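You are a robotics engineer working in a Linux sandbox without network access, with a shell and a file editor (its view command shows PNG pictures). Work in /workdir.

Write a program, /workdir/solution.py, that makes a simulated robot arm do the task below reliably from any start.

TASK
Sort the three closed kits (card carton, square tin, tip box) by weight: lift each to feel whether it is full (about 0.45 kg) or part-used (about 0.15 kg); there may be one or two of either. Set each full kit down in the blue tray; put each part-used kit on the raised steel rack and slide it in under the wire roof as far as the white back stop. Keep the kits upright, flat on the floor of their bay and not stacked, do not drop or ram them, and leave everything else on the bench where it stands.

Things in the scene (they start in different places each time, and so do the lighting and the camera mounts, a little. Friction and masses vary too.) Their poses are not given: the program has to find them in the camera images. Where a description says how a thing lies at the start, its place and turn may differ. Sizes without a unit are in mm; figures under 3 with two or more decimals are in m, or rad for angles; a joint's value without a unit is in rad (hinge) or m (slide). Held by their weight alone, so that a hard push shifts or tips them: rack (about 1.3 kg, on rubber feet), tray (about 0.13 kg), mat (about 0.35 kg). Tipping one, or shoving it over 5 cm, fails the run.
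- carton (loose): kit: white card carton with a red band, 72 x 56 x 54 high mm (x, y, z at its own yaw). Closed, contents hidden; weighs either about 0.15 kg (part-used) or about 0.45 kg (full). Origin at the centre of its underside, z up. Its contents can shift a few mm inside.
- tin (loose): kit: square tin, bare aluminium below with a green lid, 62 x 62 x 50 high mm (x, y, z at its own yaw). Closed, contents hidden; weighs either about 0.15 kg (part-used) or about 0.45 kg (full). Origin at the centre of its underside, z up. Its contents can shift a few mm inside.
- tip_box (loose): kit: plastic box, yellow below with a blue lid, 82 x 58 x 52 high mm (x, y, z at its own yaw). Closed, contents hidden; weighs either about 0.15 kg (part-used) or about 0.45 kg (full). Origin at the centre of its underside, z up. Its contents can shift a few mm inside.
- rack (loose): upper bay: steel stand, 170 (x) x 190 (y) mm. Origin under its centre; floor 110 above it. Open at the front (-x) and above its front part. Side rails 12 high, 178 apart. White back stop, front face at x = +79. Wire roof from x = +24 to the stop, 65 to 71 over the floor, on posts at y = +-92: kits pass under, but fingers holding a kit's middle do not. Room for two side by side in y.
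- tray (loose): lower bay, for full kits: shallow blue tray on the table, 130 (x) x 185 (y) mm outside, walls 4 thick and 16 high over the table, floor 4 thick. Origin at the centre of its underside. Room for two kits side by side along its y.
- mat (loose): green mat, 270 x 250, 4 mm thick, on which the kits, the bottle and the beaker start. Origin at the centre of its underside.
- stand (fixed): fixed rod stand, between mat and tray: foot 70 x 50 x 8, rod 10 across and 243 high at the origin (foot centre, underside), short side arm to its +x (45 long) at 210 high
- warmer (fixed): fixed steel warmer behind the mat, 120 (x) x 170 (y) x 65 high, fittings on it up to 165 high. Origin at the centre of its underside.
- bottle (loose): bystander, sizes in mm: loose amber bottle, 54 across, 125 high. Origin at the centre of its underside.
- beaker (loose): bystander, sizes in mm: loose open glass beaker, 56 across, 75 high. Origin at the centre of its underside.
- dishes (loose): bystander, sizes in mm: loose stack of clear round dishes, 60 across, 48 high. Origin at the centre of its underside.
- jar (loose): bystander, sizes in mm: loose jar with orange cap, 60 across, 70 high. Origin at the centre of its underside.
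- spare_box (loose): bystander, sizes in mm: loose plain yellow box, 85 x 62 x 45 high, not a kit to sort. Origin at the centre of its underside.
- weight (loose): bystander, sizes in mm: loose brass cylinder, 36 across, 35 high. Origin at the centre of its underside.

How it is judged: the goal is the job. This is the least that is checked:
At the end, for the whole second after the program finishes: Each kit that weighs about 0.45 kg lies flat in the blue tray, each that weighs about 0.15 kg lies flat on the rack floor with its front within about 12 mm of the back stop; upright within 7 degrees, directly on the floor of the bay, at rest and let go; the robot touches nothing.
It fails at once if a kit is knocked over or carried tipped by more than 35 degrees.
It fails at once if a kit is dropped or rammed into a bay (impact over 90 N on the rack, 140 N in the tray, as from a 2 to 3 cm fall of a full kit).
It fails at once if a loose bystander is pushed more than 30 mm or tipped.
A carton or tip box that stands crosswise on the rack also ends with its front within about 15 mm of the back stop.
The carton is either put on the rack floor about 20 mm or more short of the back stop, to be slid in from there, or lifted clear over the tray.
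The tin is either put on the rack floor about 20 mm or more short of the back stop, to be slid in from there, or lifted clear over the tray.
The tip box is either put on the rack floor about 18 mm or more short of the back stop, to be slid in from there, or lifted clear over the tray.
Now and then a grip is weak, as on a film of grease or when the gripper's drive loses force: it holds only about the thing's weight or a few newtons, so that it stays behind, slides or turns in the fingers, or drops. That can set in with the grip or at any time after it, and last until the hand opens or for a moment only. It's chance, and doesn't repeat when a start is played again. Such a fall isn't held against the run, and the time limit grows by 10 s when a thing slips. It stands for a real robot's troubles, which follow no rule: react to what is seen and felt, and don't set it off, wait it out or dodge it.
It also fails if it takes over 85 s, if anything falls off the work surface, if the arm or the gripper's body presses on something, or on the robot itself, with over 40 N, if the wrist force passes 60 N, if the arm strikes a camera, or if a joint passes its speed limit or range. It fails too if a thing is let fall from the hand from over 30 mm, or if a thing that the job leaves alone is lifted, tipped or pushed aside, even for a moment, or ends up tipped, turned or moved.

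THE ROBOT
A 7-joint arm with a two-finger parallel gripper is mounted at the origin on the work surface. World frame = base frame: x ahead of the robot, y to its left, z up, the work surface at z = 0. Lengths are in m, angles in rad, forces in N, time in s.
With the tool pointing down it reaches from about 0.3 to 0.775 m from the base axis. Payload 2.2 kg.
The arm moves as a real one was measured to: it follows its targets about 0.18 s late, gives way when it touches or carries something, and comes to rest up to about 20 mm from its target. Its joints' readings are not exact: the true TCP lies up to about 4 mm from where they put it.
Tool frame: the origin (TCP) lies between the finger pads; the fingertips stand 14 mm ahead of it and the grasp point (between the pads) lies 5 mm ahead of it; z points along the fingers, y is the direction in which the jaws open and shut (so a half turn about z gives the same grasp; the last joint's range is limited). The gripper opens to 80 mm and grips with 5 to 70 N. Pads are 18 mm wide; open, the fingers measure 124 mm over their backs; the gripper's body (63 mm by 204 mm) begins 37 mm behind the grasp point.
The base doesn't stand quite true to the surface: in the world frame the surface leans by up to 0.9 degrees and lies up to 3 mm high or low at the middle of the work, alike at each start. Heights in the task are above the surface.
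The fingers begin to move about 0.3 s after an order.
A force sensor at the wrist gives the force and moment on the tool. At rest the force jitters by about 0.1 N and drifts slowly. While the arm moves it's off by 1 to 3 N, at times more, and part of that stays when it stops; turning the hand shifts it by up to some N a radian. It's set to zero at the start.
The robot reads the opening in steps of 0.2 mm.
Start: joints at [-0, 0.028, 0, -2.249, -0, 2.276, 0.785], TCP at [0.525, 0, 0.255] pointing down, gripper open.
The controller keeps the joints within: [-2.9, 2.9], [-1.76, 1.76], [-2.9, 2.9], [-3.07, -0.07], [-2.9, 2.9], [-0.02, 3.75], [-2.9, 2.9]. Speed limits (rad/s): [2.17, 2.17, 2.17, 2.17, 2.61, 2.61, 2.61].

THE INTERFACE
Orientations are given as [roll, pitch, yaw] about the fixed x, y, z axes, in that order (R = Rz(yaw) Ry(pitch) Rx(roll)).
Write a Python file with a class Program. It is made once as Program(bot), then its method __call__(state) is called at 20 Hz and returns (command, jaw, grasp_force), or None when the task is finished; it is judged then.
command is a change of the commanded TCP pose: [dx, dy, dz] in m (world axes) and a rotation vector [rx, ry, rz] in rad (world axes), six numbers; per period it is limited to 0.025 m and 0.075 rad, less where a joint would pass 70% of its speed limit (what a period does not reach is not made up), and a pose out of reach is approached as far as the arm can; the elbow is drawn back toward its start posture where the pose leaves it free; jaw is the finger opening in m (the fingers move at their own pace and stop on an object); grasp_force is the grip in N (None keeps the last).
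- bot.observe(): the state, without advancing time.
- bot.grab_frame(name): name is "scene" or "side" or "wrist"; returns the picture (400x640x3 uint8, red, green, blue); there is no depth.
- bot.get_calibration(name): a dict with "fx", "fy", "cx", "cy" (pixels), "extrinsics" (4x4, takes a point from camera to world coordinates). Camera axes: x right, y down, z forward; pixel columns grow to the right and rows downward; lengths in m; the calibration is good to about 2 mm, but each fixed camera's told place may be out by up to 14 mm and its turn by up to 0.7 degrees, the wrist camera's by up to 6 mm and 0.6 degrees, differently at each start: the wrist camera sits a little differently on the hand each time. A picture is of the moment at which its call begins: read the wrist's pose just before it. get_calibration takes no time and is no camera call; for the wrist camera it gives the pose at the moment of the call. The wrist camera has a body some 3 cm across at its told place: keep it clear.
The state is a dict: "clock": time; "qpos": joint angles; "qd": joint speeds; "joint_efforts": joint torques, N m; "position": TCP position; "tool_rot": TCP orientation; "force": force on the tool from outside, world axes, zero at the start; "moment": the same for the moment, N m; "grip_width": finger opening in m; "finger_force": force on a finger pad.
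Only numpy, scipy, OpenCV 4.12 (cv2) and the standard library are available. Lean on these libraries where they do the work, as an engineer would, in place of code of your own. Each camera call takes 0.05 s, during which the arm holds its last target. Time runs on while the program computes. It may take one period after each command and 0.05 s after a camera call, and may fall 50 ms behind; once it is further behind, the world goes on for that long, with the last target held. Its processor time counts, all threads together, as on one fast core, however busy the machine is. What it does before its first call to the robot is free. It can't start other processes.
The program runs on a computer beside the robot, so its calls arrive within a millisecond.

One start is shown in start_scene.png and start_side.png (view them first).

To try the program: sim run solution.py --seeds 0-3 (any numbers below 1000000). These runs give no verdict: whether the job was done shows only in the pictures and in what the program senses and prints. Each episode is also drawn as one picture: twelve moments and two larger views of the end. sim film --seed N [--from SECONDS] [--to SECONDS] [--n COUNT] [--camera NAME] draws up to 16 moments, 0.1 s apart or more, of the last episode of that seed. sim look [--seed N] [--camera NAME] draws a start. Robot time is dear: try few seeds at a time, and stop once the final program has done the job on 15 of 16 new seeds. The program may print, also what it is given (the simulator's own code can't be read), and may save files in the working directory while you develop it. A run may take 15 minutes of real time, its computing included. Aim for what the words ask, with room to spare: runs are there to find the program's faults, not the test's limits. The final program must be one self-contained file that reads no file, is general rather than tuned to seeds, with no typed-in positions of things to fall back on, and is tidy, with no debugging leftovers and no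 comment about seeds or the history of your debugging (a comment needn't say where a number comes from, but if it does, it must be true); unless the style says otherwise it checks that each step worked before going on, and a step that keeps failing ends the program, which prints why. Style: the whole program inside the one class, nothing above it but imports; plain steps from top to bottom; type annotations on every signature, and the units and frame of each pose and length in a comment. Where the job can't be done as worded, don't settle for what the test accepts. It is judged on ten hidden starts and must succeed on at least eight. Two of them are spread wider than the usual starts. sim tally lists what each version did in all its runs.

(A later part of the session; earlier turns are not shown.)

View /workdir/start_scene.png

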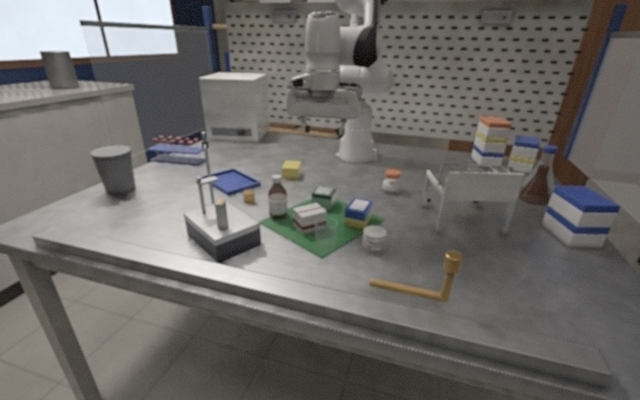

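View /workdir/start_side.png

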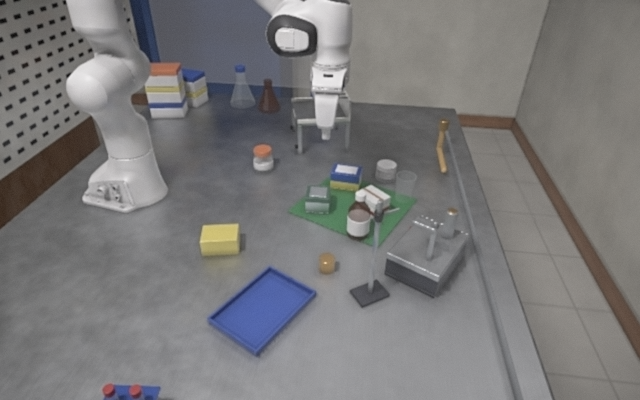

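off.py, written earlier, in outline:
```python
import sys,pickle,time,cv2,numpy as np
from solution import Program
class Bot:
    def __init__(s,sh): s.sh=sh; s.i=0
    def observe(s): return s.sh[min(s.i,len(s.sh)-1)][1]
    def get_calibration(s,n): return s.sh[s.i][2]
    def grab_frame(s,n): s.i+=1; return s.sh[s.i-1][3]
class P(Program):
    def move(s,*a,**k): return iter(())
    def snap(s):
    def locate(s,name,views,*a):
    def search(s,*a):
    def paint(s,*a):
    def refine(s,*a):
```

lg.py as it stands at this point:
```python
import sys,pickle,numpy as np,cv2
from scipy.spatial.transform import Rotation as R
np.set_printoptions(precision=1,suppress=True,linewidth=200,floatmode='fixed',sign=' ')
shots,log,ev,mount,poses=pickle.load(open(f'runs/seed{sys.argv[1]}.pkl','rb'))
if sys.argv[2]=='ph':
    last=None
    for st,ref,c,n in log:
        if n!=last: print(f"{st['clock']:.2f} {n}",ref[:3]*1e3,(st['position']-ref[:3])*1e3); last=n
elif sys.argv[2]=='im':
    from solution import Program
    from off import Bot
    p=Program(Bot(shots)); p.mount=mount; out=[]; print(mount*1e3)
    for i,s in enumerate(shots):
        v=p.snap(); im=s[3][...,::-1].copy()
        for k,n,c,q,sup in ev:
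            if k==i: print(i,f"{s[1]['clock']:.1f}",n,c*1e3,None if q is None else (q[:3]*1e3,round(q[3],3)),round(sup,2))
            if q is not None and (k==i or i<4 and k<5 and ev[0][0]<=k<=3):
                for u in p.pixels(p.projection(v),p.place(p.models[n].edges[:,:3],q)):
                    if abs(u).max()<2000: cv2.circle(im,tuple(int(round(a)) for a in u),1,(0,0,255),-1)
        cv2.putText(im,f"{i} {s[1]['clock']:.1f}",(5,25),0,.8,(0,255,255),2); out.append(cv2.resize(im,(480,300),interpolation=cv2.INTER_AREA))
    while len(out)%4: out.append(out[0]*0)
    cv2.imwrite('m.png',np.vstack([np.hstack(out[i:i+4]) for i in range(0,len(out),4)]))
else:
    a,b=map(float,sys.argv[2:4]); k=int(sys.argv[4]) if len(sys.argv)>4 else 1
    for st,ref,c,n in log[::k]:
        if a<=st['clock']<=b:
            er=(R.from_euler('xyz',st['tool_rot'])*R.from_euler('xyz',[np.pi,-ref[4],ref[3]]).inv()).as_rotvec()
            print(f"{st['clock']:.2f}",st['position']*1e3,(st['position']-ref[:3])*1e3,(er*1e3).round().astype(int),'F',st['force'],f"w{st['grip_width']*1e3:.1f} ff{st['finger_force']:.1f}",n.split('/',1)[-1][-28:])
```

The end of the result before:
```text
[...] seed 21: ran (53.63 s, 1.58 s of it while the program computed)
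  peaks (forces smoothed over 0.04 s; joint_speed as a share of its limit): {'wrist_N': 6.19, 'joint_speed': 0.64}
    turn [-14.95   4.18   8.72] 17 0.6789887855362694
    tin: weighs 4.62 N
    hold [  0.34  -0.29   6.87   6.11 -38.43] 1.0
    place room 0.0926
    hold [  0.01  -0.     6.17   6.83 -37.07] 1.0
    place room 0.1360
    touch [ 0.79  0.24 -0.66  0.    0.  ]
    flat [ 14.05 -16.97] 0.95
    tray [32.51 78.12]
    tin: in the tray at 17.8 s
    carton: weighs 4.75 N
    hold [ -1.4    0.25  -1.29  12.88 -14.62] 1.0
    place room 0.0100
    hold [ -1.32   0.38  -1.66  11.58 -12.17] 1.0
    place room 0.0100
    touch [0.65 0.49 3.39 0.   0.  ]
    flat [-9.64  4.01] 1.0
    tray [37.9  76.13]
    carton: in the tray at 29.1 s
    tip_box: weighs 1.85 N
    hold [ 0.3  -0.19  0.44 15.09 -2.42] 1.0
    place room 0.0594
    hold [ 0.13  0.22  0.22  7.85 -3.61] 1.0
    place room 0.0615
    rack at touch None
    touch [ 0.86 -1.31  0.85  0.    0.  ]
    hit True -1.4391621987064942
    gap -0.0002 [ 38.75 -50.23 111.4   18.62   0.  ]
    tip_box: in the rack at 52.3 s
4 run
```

```bash
cd /workdir && sed -i 's/print(mount\*1e3)/print(mount[:3,3]*1e3)/' lg.py && python3 - <<'E'
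s=open('wrap.txt').read(); open('wrap.txt','w').write(s[:s.index('    def lower')])
E
OMP_NUM_THREADS=1 python3 lg.py 15 im | tail -4; cp m.png a.png; OMP_NUM_THREADS=1 python3 lg.py 20 im; python3 lg.py 20 23 26 2
```

View /workdir/m.png

View /workdir/a.png

```text
13 35.0 tin [ 571.4   44.5    5.7] (array([ 570.6,   41.7,    4.5]), np.float64(0.725)) 1.0
15 41.9 rack [ 599.0  324.5    3.9] (array([ 601.7,  318.5,    6.1]), np.float64(0.31)) 0.79
17 49.8 rack [ 601.7  318.5    6.1] (array([ 597.3,  323.7,    6.9]), np.float64(0.329)) 0.8
17 49.8 tin [ 633.2  374.6  116.1] None 0
[ 1.5 -0.0 -2.1]
3 4.1 rack [ 500.0  330.0    0.0] (array([ 418.7,  342.4,    4.4]), np.float64(0.206)) 0.86
3 4.1 mat [520.0 -20.0   0.0] (array([ 491.3,   43.2,    2.8]), np.float64(1.385)) 0.94
3 4.1 carton [ 491.3   43.2    4.0] (array([420.7, -13.1,  10.4]), np.float64(-0.551)) 0.97
3 4.1 tin [ 491.3   43.2    4.0] (array([ 439.6,  126.2,    5.4]), np.float64(1.183)) 0.99
3 4.1 tip_box [ 491.3   43.2    4.0] (array([ 563.4,   20.2,    7.5]), np.float64(-0.309)) 1.0
3 4.1 rack [ 418.7  342.4    4.4] (array([ 417.7,  342.1,    5.3]), np.float64(0.203)) 0.86
3 4.1 mat [ 491.3   43.2    2.8] (array([ 491.3,   43.1,    2.6]), np.float64(1.385)) 0.94
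3 4.1 mat [ 491.3   43.2    2.8] (array([ 489.2,   44.5,    3.2]), np.float64(1.382)) 0.82
3 4.1 mat [ 491.3   43.2    2.8] (array([ 492.0,   40.9,    1.0]), np.float64(1.388)) 0.82
3 4.1 carton [420.7 -13.1  10.4] (array([421.7, -13.0,  15.6]), np.float64(-0.553)) 0.97
3 4.1 carton [420.7 -13.1  10.4] (array([423.7, -20.5,  13.8]), np.float64(-0.557)) 0.99
3 4.1 carton [420.7 -13.1  10.4] (array([416.7,  -9.7,  11.3]), np.float64(-0.558)) 0.94
3 4.1 carton [420.7 -13.1  10.4] (array([423.6, -14.3,  10.8]), np.float64(-0.549)) 0.99
3 4.1 tin [ 439.6  126.2    5.4] (array([ 439.9,  125.9,    6.4]), np.float64(1.182)) 0.94
3 4.1 tin [ 439.6  126.2    5.4] (array([ 436.9,  126.0,    7.8]), np.float64(1.18)) 1.0
3 4.1 tin [ 439.6  126.2    5.4] (array([ 441.7,  123.8,    7.0]), np.float64(1.18)) 1.0
3 4.1 tip_box [ 563.4   20.2    7.5] (array([ 563.3,   20.1,    9.4]), np.float64(-0.309)) 1.0
3 4.1 tip_box [ 563.4   20.2    7.5] (array([ 565.6,   12.9,    9.4]), np.float64(-0.312)) 1.0
3 4.1 tip_box [ 563.4   20.2    7.5] (array([ 559.9,   21.2,    9.7]), np.float64(-0.317)) 0.9
3 4.1 tip_box [ 563.4   20.2    7.5] (array([ 564.9,   19.3,    7.8]), np.float64(-0.304)) 1.0
3 4.1 tray [ 460.0 -360.0    0.0] (array([ 387.8, -431.9,    1.4]), np.float64(-0.201)) 0.9
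3 4.1 bottle [ 491.3   43.2    4.0] (array([ 602.7,  134.4,    2.9]), np.float64(-0.265)) 0.73
3 4.1 stand [ 439.6 -194.4    0.0] (array([ 540.5, -272.5,    2.0]), np.float64(-0.653)) 0.86
3 4.1 beaker [ 491.3   43.2    4.0] (array([552.2, -84.5,   4.1]), np.float64(-0.0)) 0.89
3 4.1 jar [ 491.3   43.2    0.0] None 0.19
3 4.1 spare_box [ 491.3   43.2    0.0] (array([ 345.0, -187.6,    0.4]), np.float64(-0.269)) 1.0
3 4.1 warmer [ 731.3   43.2    0.0] (array([777.6, -71.6,  -2.6]), np.float64(0.049)) 0.86
4 7.5 tin [ 439.2  125.5    4.7] (array([ 437.8,  127.9,    6.7]), np.float64(1.199)) 1.0
6 14.1 tray [ 387.8 -431.9    1.4] (array([ 395.0, -432.6,   -1.8]), np.float64(-0.195)) 1.0
7 18.7 tray [ 395.0 -432.6   -1.8] (array([ 394.7, -433.1,   -1.0]), np.float64(-0.196)) 0.97
7 18.7 tin [ 386.8 -478.0    1.9] (array([ 384.0, -479.1,    2.2]), np.float64(-0.191)) 1.0
8 20.7 carton [418.6 -11.9   5.7] (array([422.9, -12.3,   8.3]), np.float64(-0.532)) 1.0
9 26.1 carton [423.6 -13.6   4.0] (array([421.1, -17.2,  10.2]), np.float64(-0.53)) 1.0
10 26.9 carton [421.1 -17.2  10.2] (array([420.8, -14.4,   8.6]), np.float64(-0.524)) 1.0
12 32.7 rack [ 417.8  342.1    5.1] (array([ 414.9,  340.4,    4.7]), np.float64(0.224)) 0.93
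14 40.8 rack [ 414.9  340.4    4.7] (array([ 412.6,  345.1,    2.7]), np.float64(0.225)) 0.89
14 40.8 carton [ 444.5  395.0  114.7] (array([ 441.9,  397.4,  117.7]), np.float64(0.236)) 0.9
23.04 [423.9 -13.5  52.5] [ 0.9 -1.3 -0.5] [ 1 -1 -1] F [ 2.7  0.2 -1.6] w55.6 ff50.0 lift_and_weigh/move
23.14 [423.6 -13.4  52.4] [ 0.0  0.0  0.0] [ 1 -1 -1] F [ 2.8  0.1 -1.5] w55.8 ff17.2 lift_and_weigh/move/halt
23.24 [423.0 -12.9  53.1] [-0.6  0.5  2.6] [ 2  1 -2] F [ 2.4 -0.0 -1.7] w55.8 ff16.6 _and_weigh/lower/lower/creep
23.34 [422.6 -12.8  53.1] [-1.1  0.5  4.7] [ 1  2 -2] F [ 2.8  0.1 -1.4] w55.8 ff16.6 _and_weigh/lower/lower/creep
23.44 [422.6 -13.4  51.8] [-1.1 -0.1  5.4] [-1  1 -1] F [ 2.0  0.4  1.3] w55.8 ff16.6 _and_weigh/lower/lower/creep
23.54 [423.0 -13.5  50.8] [-0.6 -0.1  6.4] [-4 -3  1] F [ 2.0 -0.5  1.7] w55.8 ff16.6 _and_weigh/lower/lower/creep
23.64 [423.2 -13.5  49.5] [-0.4 -0.2  7.0] [-5 -3  2] F [ 2.0 -0.3  1.6] w55.8 ff16.6 _and_weigh/lower/lower/creep
23.74 [423.4 -13.6  47.5] [-0.2 -0.3  7.1] [-5 -2  1] F [ 1.8 -0.1  1.2] w55.8 ff16.6 _and_weigh/lower/lower/creep
23.84 [423.6 -13.8  45.0] [-0.0 -0.4  6.6] [-4 -2  1] F [ 2.5 -0.5  1.6] w55.8 ff16.6 _and_weigh/lower/lower/creep
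23.94 [423.7 -13.8  42.4] [ 0.1 -0.4  5.9] [-4 -2  0] F [ 2.2 -0.3  1.4] w55.8 ff16.6 _and_weigh/lower/lower/creep
24.04 [423.7 -13.7  39.8] [ 0.1 -0.3  5.4] [-4 -2  1] F [ 2.4 -0.2  1.1] w55.8 ff16.6 _and_weigh/lower/lower/creep
24.14 [423.6 -13.6  37.7] [-0.0 -0.2  3.2] [-4 -1  1] F [ 2.2 -0.6  1.5] w55.8 ff16.6 _and_weigh/lower/lower/creep
24.24 [423.6 -13.6  36.2] [-0.1 -0.2  1.8] [-3  0 -1] F [ 2.4 -0.1  1.3] w55.8 ff16.6 _and_weigh/lower/lower/creep
24.34 [423.7 -13.7  35.8] [ 0.0 -0.3  1.4] [-2  0 -4] F [ 2.5  0.4  1.3] w55.8 ff16.6 await_jaw
24.44 [423.8 -13.8  35.4] [ 0.1 -0.4  1.0] [-2 -1 -6] F [ 2.4  0.3  1.4] w55.8 ff16.6 await_jaw
24.54 [423.8 -13.8  35.1] [ 0.2 -0.4  0.7] [-1 -1 -3] F [ 2.1  0.1  1.3] w55.8 ff16.6 await_jaw
24.64 [423.8 -13.8  34.9] [ 0.2 -0.5  0.4] [ 0 -1  2] F [ 2.3  0.4 -0.2] w58.1 ff0.0 await_jaw
24.74 [423.3 -13.9  34.1] [-0.4 -0.6 -0.4] [ 0  1  5] F [ 2.3  0.1  0.1] w65.6 ff0.0 await_jaw
24.84 [423.0 -14.0  33.5] [-0.7 -0.7 -8.8] [ 1  3  2] F [ 2.4  0.3 -0.2] w67.6 ff0.0 move
24.94 [423.2 -14.1  34.3] [ -0.4  -0.7 -25.2] [ 2  3 -2] F [ 2.0  0.1 -1.0] w67.9 ff0.0 move
25.04 [424.5 -13.3  41.9] [  0.9   0.1 -34.8] [ 3  7 -3] F [ 1.3 -0.1 -1.4] w67.9 ff0.0 move
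25.14 [427.4 -12.5  56.3] [  3.7   0.9 -28.2] [ 3  7 -1] F [ 2.8  0.4 -0.3] w67.9 ff0.0 move
25.24 [428.7 -12.5  71.1] [  5.0   0.9 -22.5] [ 1  0  0] F [ 2.6  0.1  1.3] w67.9 ff0.0 move
25.34 [426.4 -13.0  80.6] [  2.8   0.4 -36.7] [ 0 -4  0] F [ 2.6  0.1 -1.2] w67.9 ff0.0 move
25.44 [423.5 -13.5  94.3] [ -0.1  -0.0 -55.4] [ 1 10 -1] F [ 1.8 -0.7 -1.4] w67.9 ff0.0 move
25.54 [423.8 -14.0 117.7] [  0.2  -0.5 -67.2] [ 1 15 -2] F [ 3.1  0.7 -1.5] w69.9 ff0.0 move
25.64 [424.7 -14.7 147.9] [  1.0  -1.1 -69.2] [ 0 10 -2] F [ 1.7 -0.4 -0.9] w77.9 ff0.0 move
25.74 [424.2 -15.4 181.4] [  0.6  -1.7 -59.5] [-3  3 -2] F [ 2.1  0.5 -0.3] w79.7 ff0.0 move
25.84 [423.6 -15.5 213.3] [ -0.0  -1.9 -36.7] [-5 -3 -2] F [ 2.7 -0.3  0.0] w79.9 ff0.0 move
25.94 [423.5 -14.3 237.3] [ -0.1  -0.7 -12.7] [-4 -9 -1] F [ 2.6  0.5  3.1] w79.9 ff0.0 wait
```

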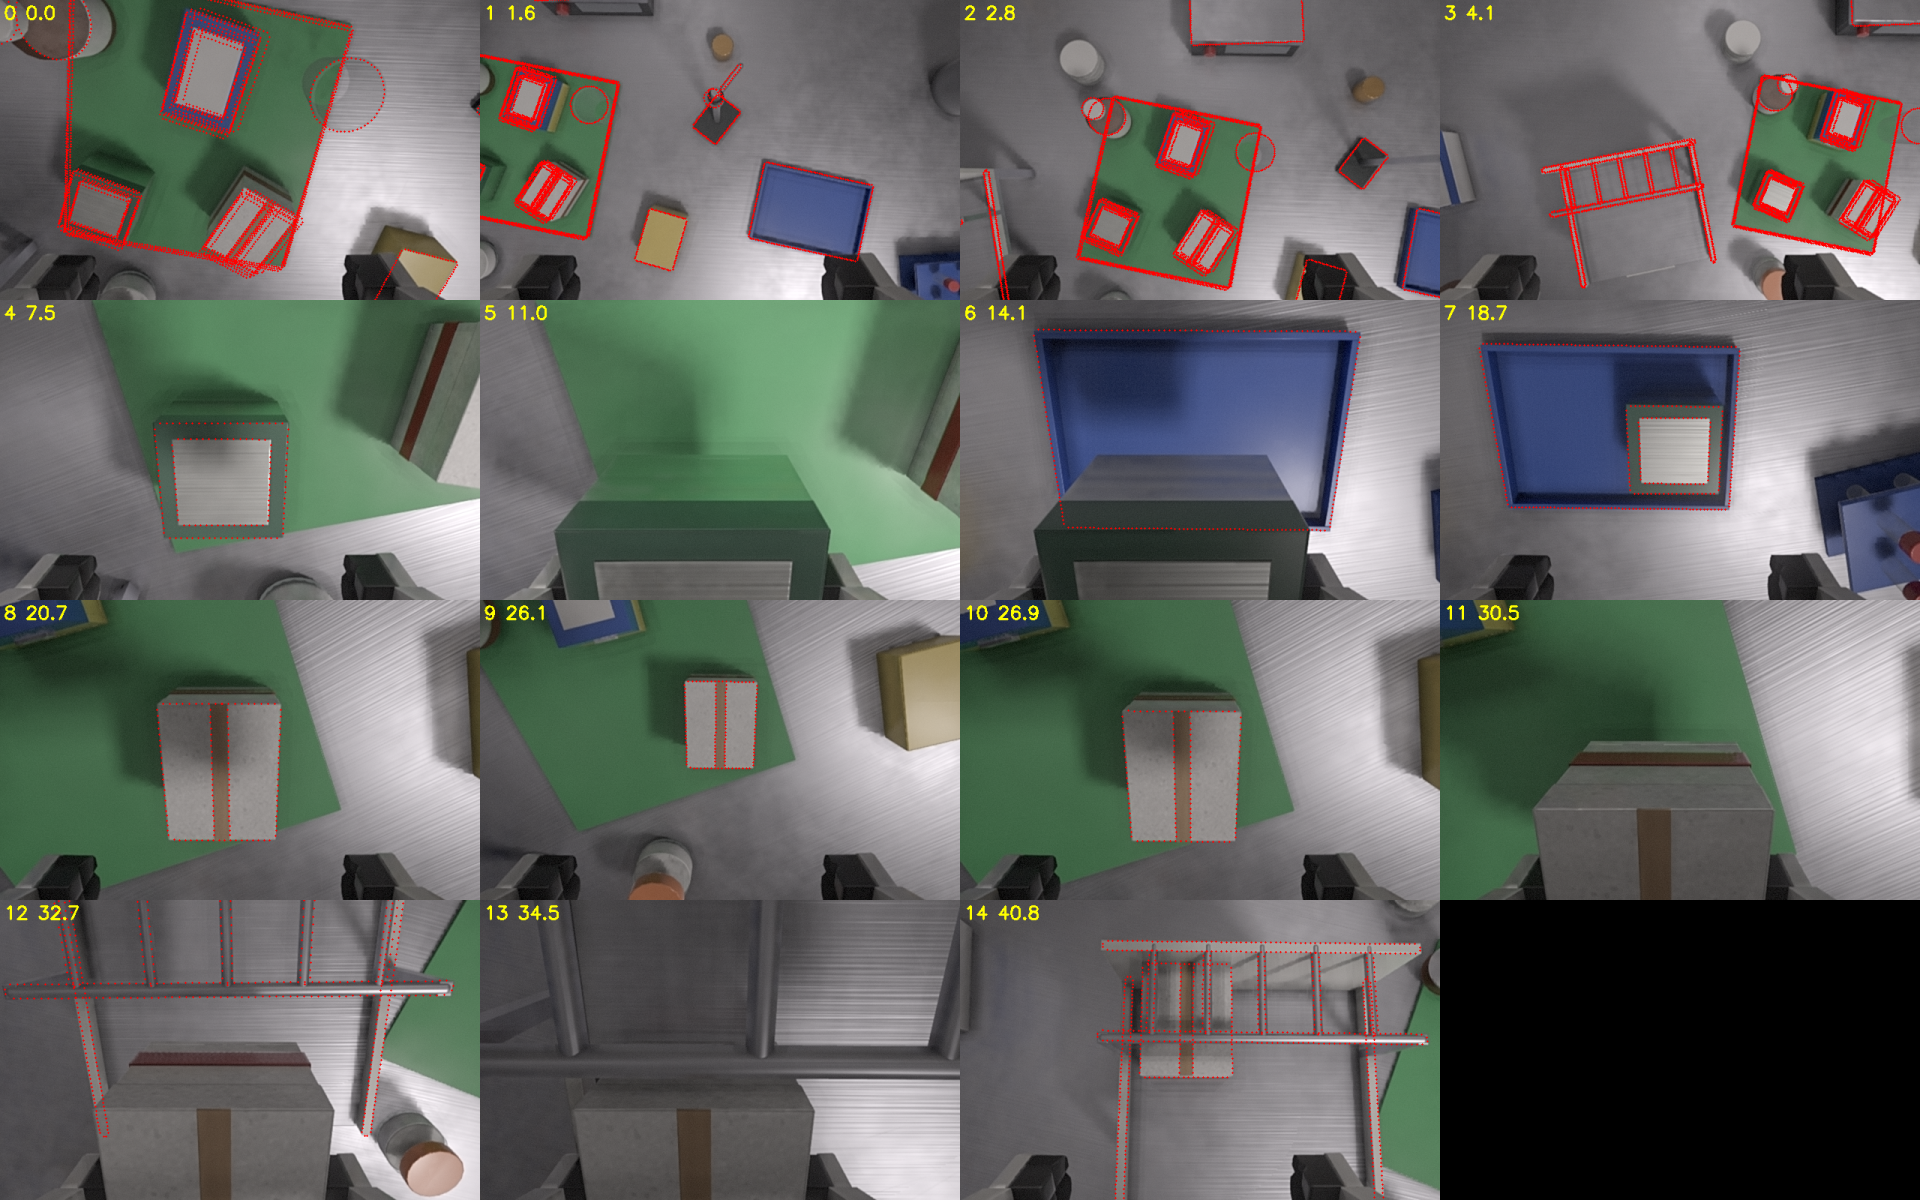

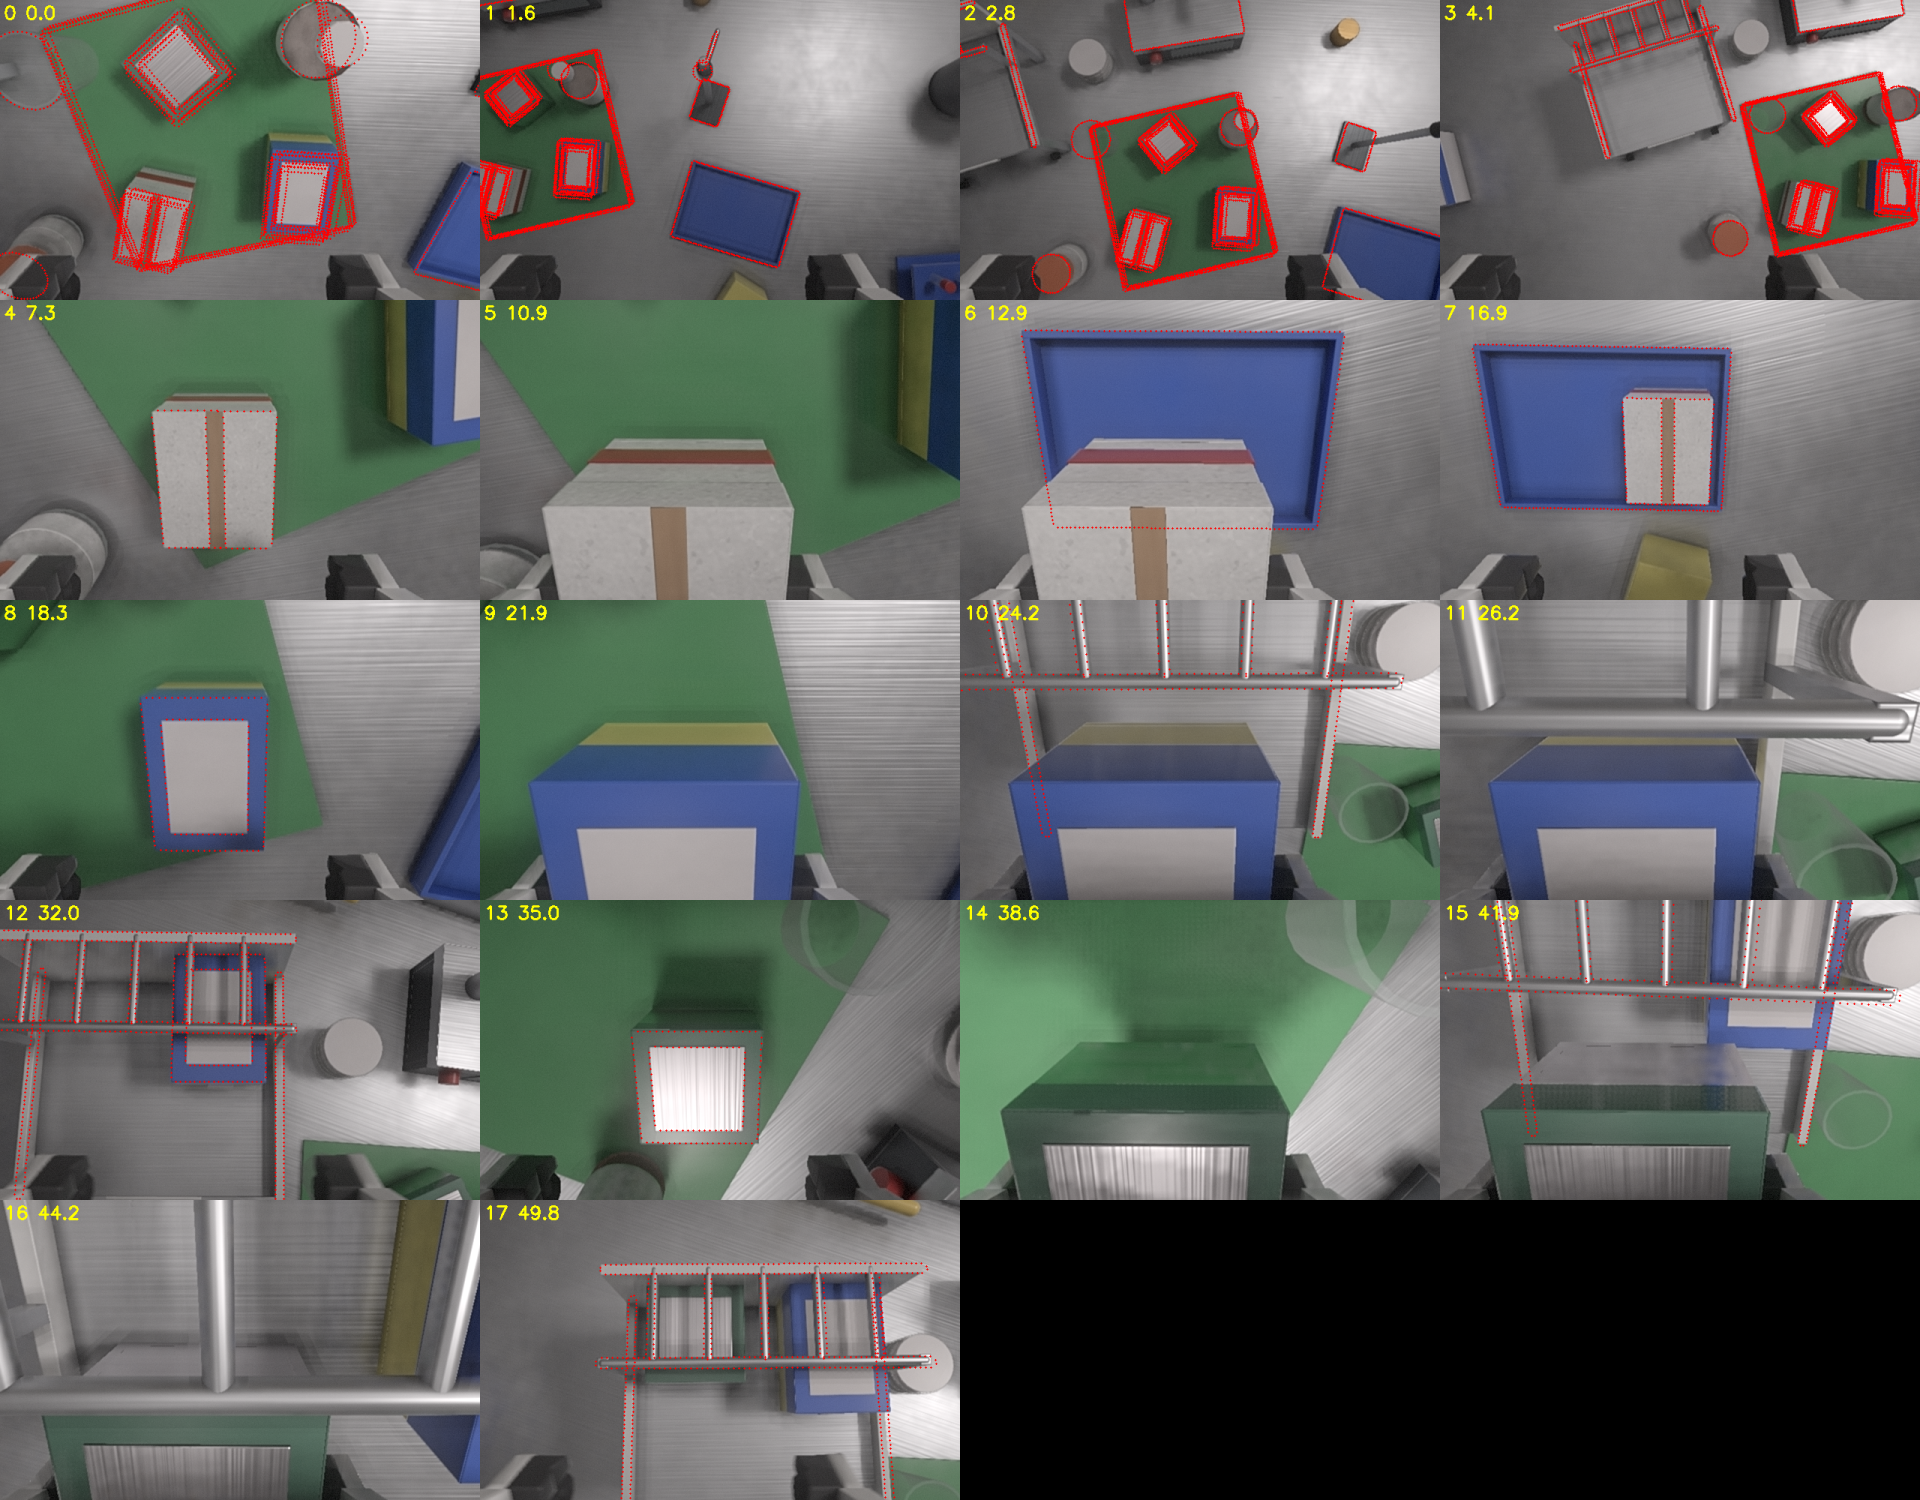

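```bash
cd /workdir && cat > nd.py <<'E'
from off import *
import glob
for f in glob.glob('runs/seed*.pkl'):
    log=pickle.load(open(f,'rb'))[1]
    ff=[st['finger_force'] for st,ref,c,n in log if ('set_down' in n and 'await' not in n)]
    q=np.array([st['qpos'] for st,*_ in log])
    if ff: print(f,round(min(ff),1),q.min(0),q.max(0))
sh,log,ev,mount,poses=pickle.load(open('runs/seed20.pkl','rb')); p=Program(Bot(sh)); p.poses=poses
name='tip_box'; kit=poses[name]; size=p.KITS[name]
print({n:p.relative(kit,q)[:3]*1e3 for n,q in poses.items()}); print(p.plan_grasp(name))
columns=p.obstacles(name); beside = columns[p.distance_to(kit[None], columns)[:, 0] > 0]
for side in range(4):
    heading = kit[3] + side * np.pi / 2; along = np.array([np.cos(heading), np.sin(heading), 0, 0, 0])
    for distance in (0.02, 0.035, 0.05, 0.07, 0.09, 0.12):
        moved = kit + distance * along; r=[p.clearance(p.place(p.sole(name), moved), beside),p.plan_grasp(name, moved).room]
        for turn in (-np.pi / 2, np.pi / 2):
            start = np.r_[kit[:2], kit[2] + 0.032 + p.TIP, heading+turn, 0]; start -= (size[side % 2] / 2 + 0.032) * along; end = start + (distance + 0.012) * along
            r.append(p.clearance(np.vstack([p.hand_points(pose, 0.0) for pose in np.linspace(start, end, 4)]),columns))
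        print(side,distance,np.array(r)*1e3,p.wrap(heading+np.array([-1,1])*np.pi/2))
E
OMP_NUM_THREADS=1 python3 nd.py
```

```text
runs/seed7.pkl 50.0 [-0.6 -0.5 -1.3 -3.  -1.6  1.9 -1.8] [ 1.4  1.   0.6 -1.3  0.4  3.1  2.6]
runs/seed6.pkl 4.7 [-0.7 -0.5 -0.3 -2.7 -0.2  1.8 -0.2] [ 0.6  0.6  0.5 -1.5  0.1  3.1  1.5]
runs/seed20.pkl 50.0 [-0.8 -0.5 -0.4 -2.7 -1.1  2.1 -0. ] [ 0.9  0.7  0.5 -1.9  0.2  3.   2.4]
runs/seed21.pkl 49.9 [-0.6 -0.5 -0.4 -2.7 -0.6  2.1 -0.6] [ 0.9  0.8  0.5 -1.6  0.1  3.2  2.2]
runs/seed17.pkl 50.0 [-0.8 -0.5 -0.5 -2.7 -0.7  2.1  0.2] [ 1.   0.7  0.5 -1.7  0.2  3.   2.1]
runs/seed8.pkl 15.8 [-0.8 -0.5 -0.4 -2.7 -1.2  2.1 -0.6] [ 0.9  0.7  0.5 -1.8  0.2  2.9  2.5]
runs/seed19.pkl 49.9 [-0.7 -0.5 -0.5 -2.6 -1.2  2.1 -1. ] [ 1.   0.8  0.5 -1.6  0.3  3.2  2.1]
runs/seed15.pkl 50.0 [-0.7 -0.5 -0.3 -2.7 -0.3  2.1 -1.4] [ 0.8  0.6  0.5 -1.7  0.3  3.2  1.4]
runs/seed16.pkl 50.0 [-0.6 -0.5 -0.6 -2.8 -1.5  2.1 -1.5] [ 0.8  0.7  0.5 -1.8  0.2  3.1  2.4]
runs/seed9.pkl 50.0 [-0.4 -0.5 -0.6 -2.7 -1.3  2.1 -1.5] [ 1.   0.7  0.5 -1.7  0.3  3.   2.5]
runs/seed18.pkl 50.0 [-0.6 -0.5 -0.4 -2.8 -1.4  2.1  0.2] [ 0.9  0.7  0.5 -1.8  0.2  3.1  2.4]
{'rack': array([-242.1,  263.3,   -5.1]), 'mat': array([-77.9,  -2.6,  -7.4]), 'carton': array([-229.4,  321.8,  109.8]), 'tin': array([ -29.1, -533.4,   -5.7]), 'tip_box': array([0., 0., 0.]), 'tray': array([ -32.3, -486.3,   -8.8]), 'bottle': array([  3.4, 119.8,  -0.3]), 'stand': array([  60.3, -290.2,   -5.9]), 'beaker': array([  18.9, -104.2,    0.9]), 'spare_box': array([-151.5, -266. ,   -7.5]), 'warmer': array([228.5, -28.8, -10.5])}
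Grasp(room=np.float64(-0.009397951318147236), opening=0.08, pose=array([ 0.6,  0. ,  0. , -0.3,  0. ]))
0 0.02 [47.2 -9.5 28.1  5.3] [-1.9  1.3]
0 0.035 [47.3 -9.7 28.1  0.4] [-1.9  1.3]
0 0.05 [47.3 -1.9 28.1  0.3] [-1.9  1.3]
0 0.07 [32.4  5.1 28.1  0.8] [-1.9  1.3]
0 0.09 [12.5  6.3 23.5  1. ] [-1.9  1.3]
0 0.12 [-11.1 -16.3  19.6   0.4] [-1.9  1.3]
1 0.02 [ 43.4 -23.8  -5.4  -5.4] [-0.3  2.8]
1 0.035 [ 28.4 -23.5  -5.4  -5.4] [-0.3  2.8]
1 0.05 [ 13.5 -23.2 -10.4 -10.4] [-0.3  2.8]
1 0.07 [ -6.4 -20.7 -23.1 -23.1] [-0.3  2.8]
1 0.09 [-24.  -24.4 -20.8 -20.8] [-0.3  2.8]
1 0.12 [-24.1 -24.4 -21.5 -21.5] [-0.3  2.8]
2 0.02 [47.2 -9.2  5.8  5.8] [ 1.3 -1.9]
2 0.035 [48.3 -5.8  2.7  5.8] [ 1.3 -1.9]
2 0.05 [52.2  5.2  0.5  5.8] [ 1.3 -1.9]
2 0.07 [61.2 17.5  0.4  5.8] [ 1.3 -1.9]
2 0.09 [73.3 36.4  0.5  5.8] [ 1.3 -1.9]
2 0.12 [95.1 62.3  0.6  5.8] [ 1.3 -1.9]
3 0.02 [ 27.5  -1.9 -24.4 -24.4] [ 2.8 -0.3]
3 0.035 [ 12.6 -12.3 -24.4 -24.4] [ 2.8 -0.3]
3 0.05 [ -2.2 -14.  -24.4 -24.4] [ 2.8 -0.3]
3 0.07 [-20.6 -13.  -24.4 -24.4] [ 2.8 -0.3]
3 0.09 [-22.8  -1.9 -24.4 -24.4] [ 2.8 -0.3]
3 0.12 [-22.6  -2.5 -24.4 -24.4] [ 2.8 -0.3]
```

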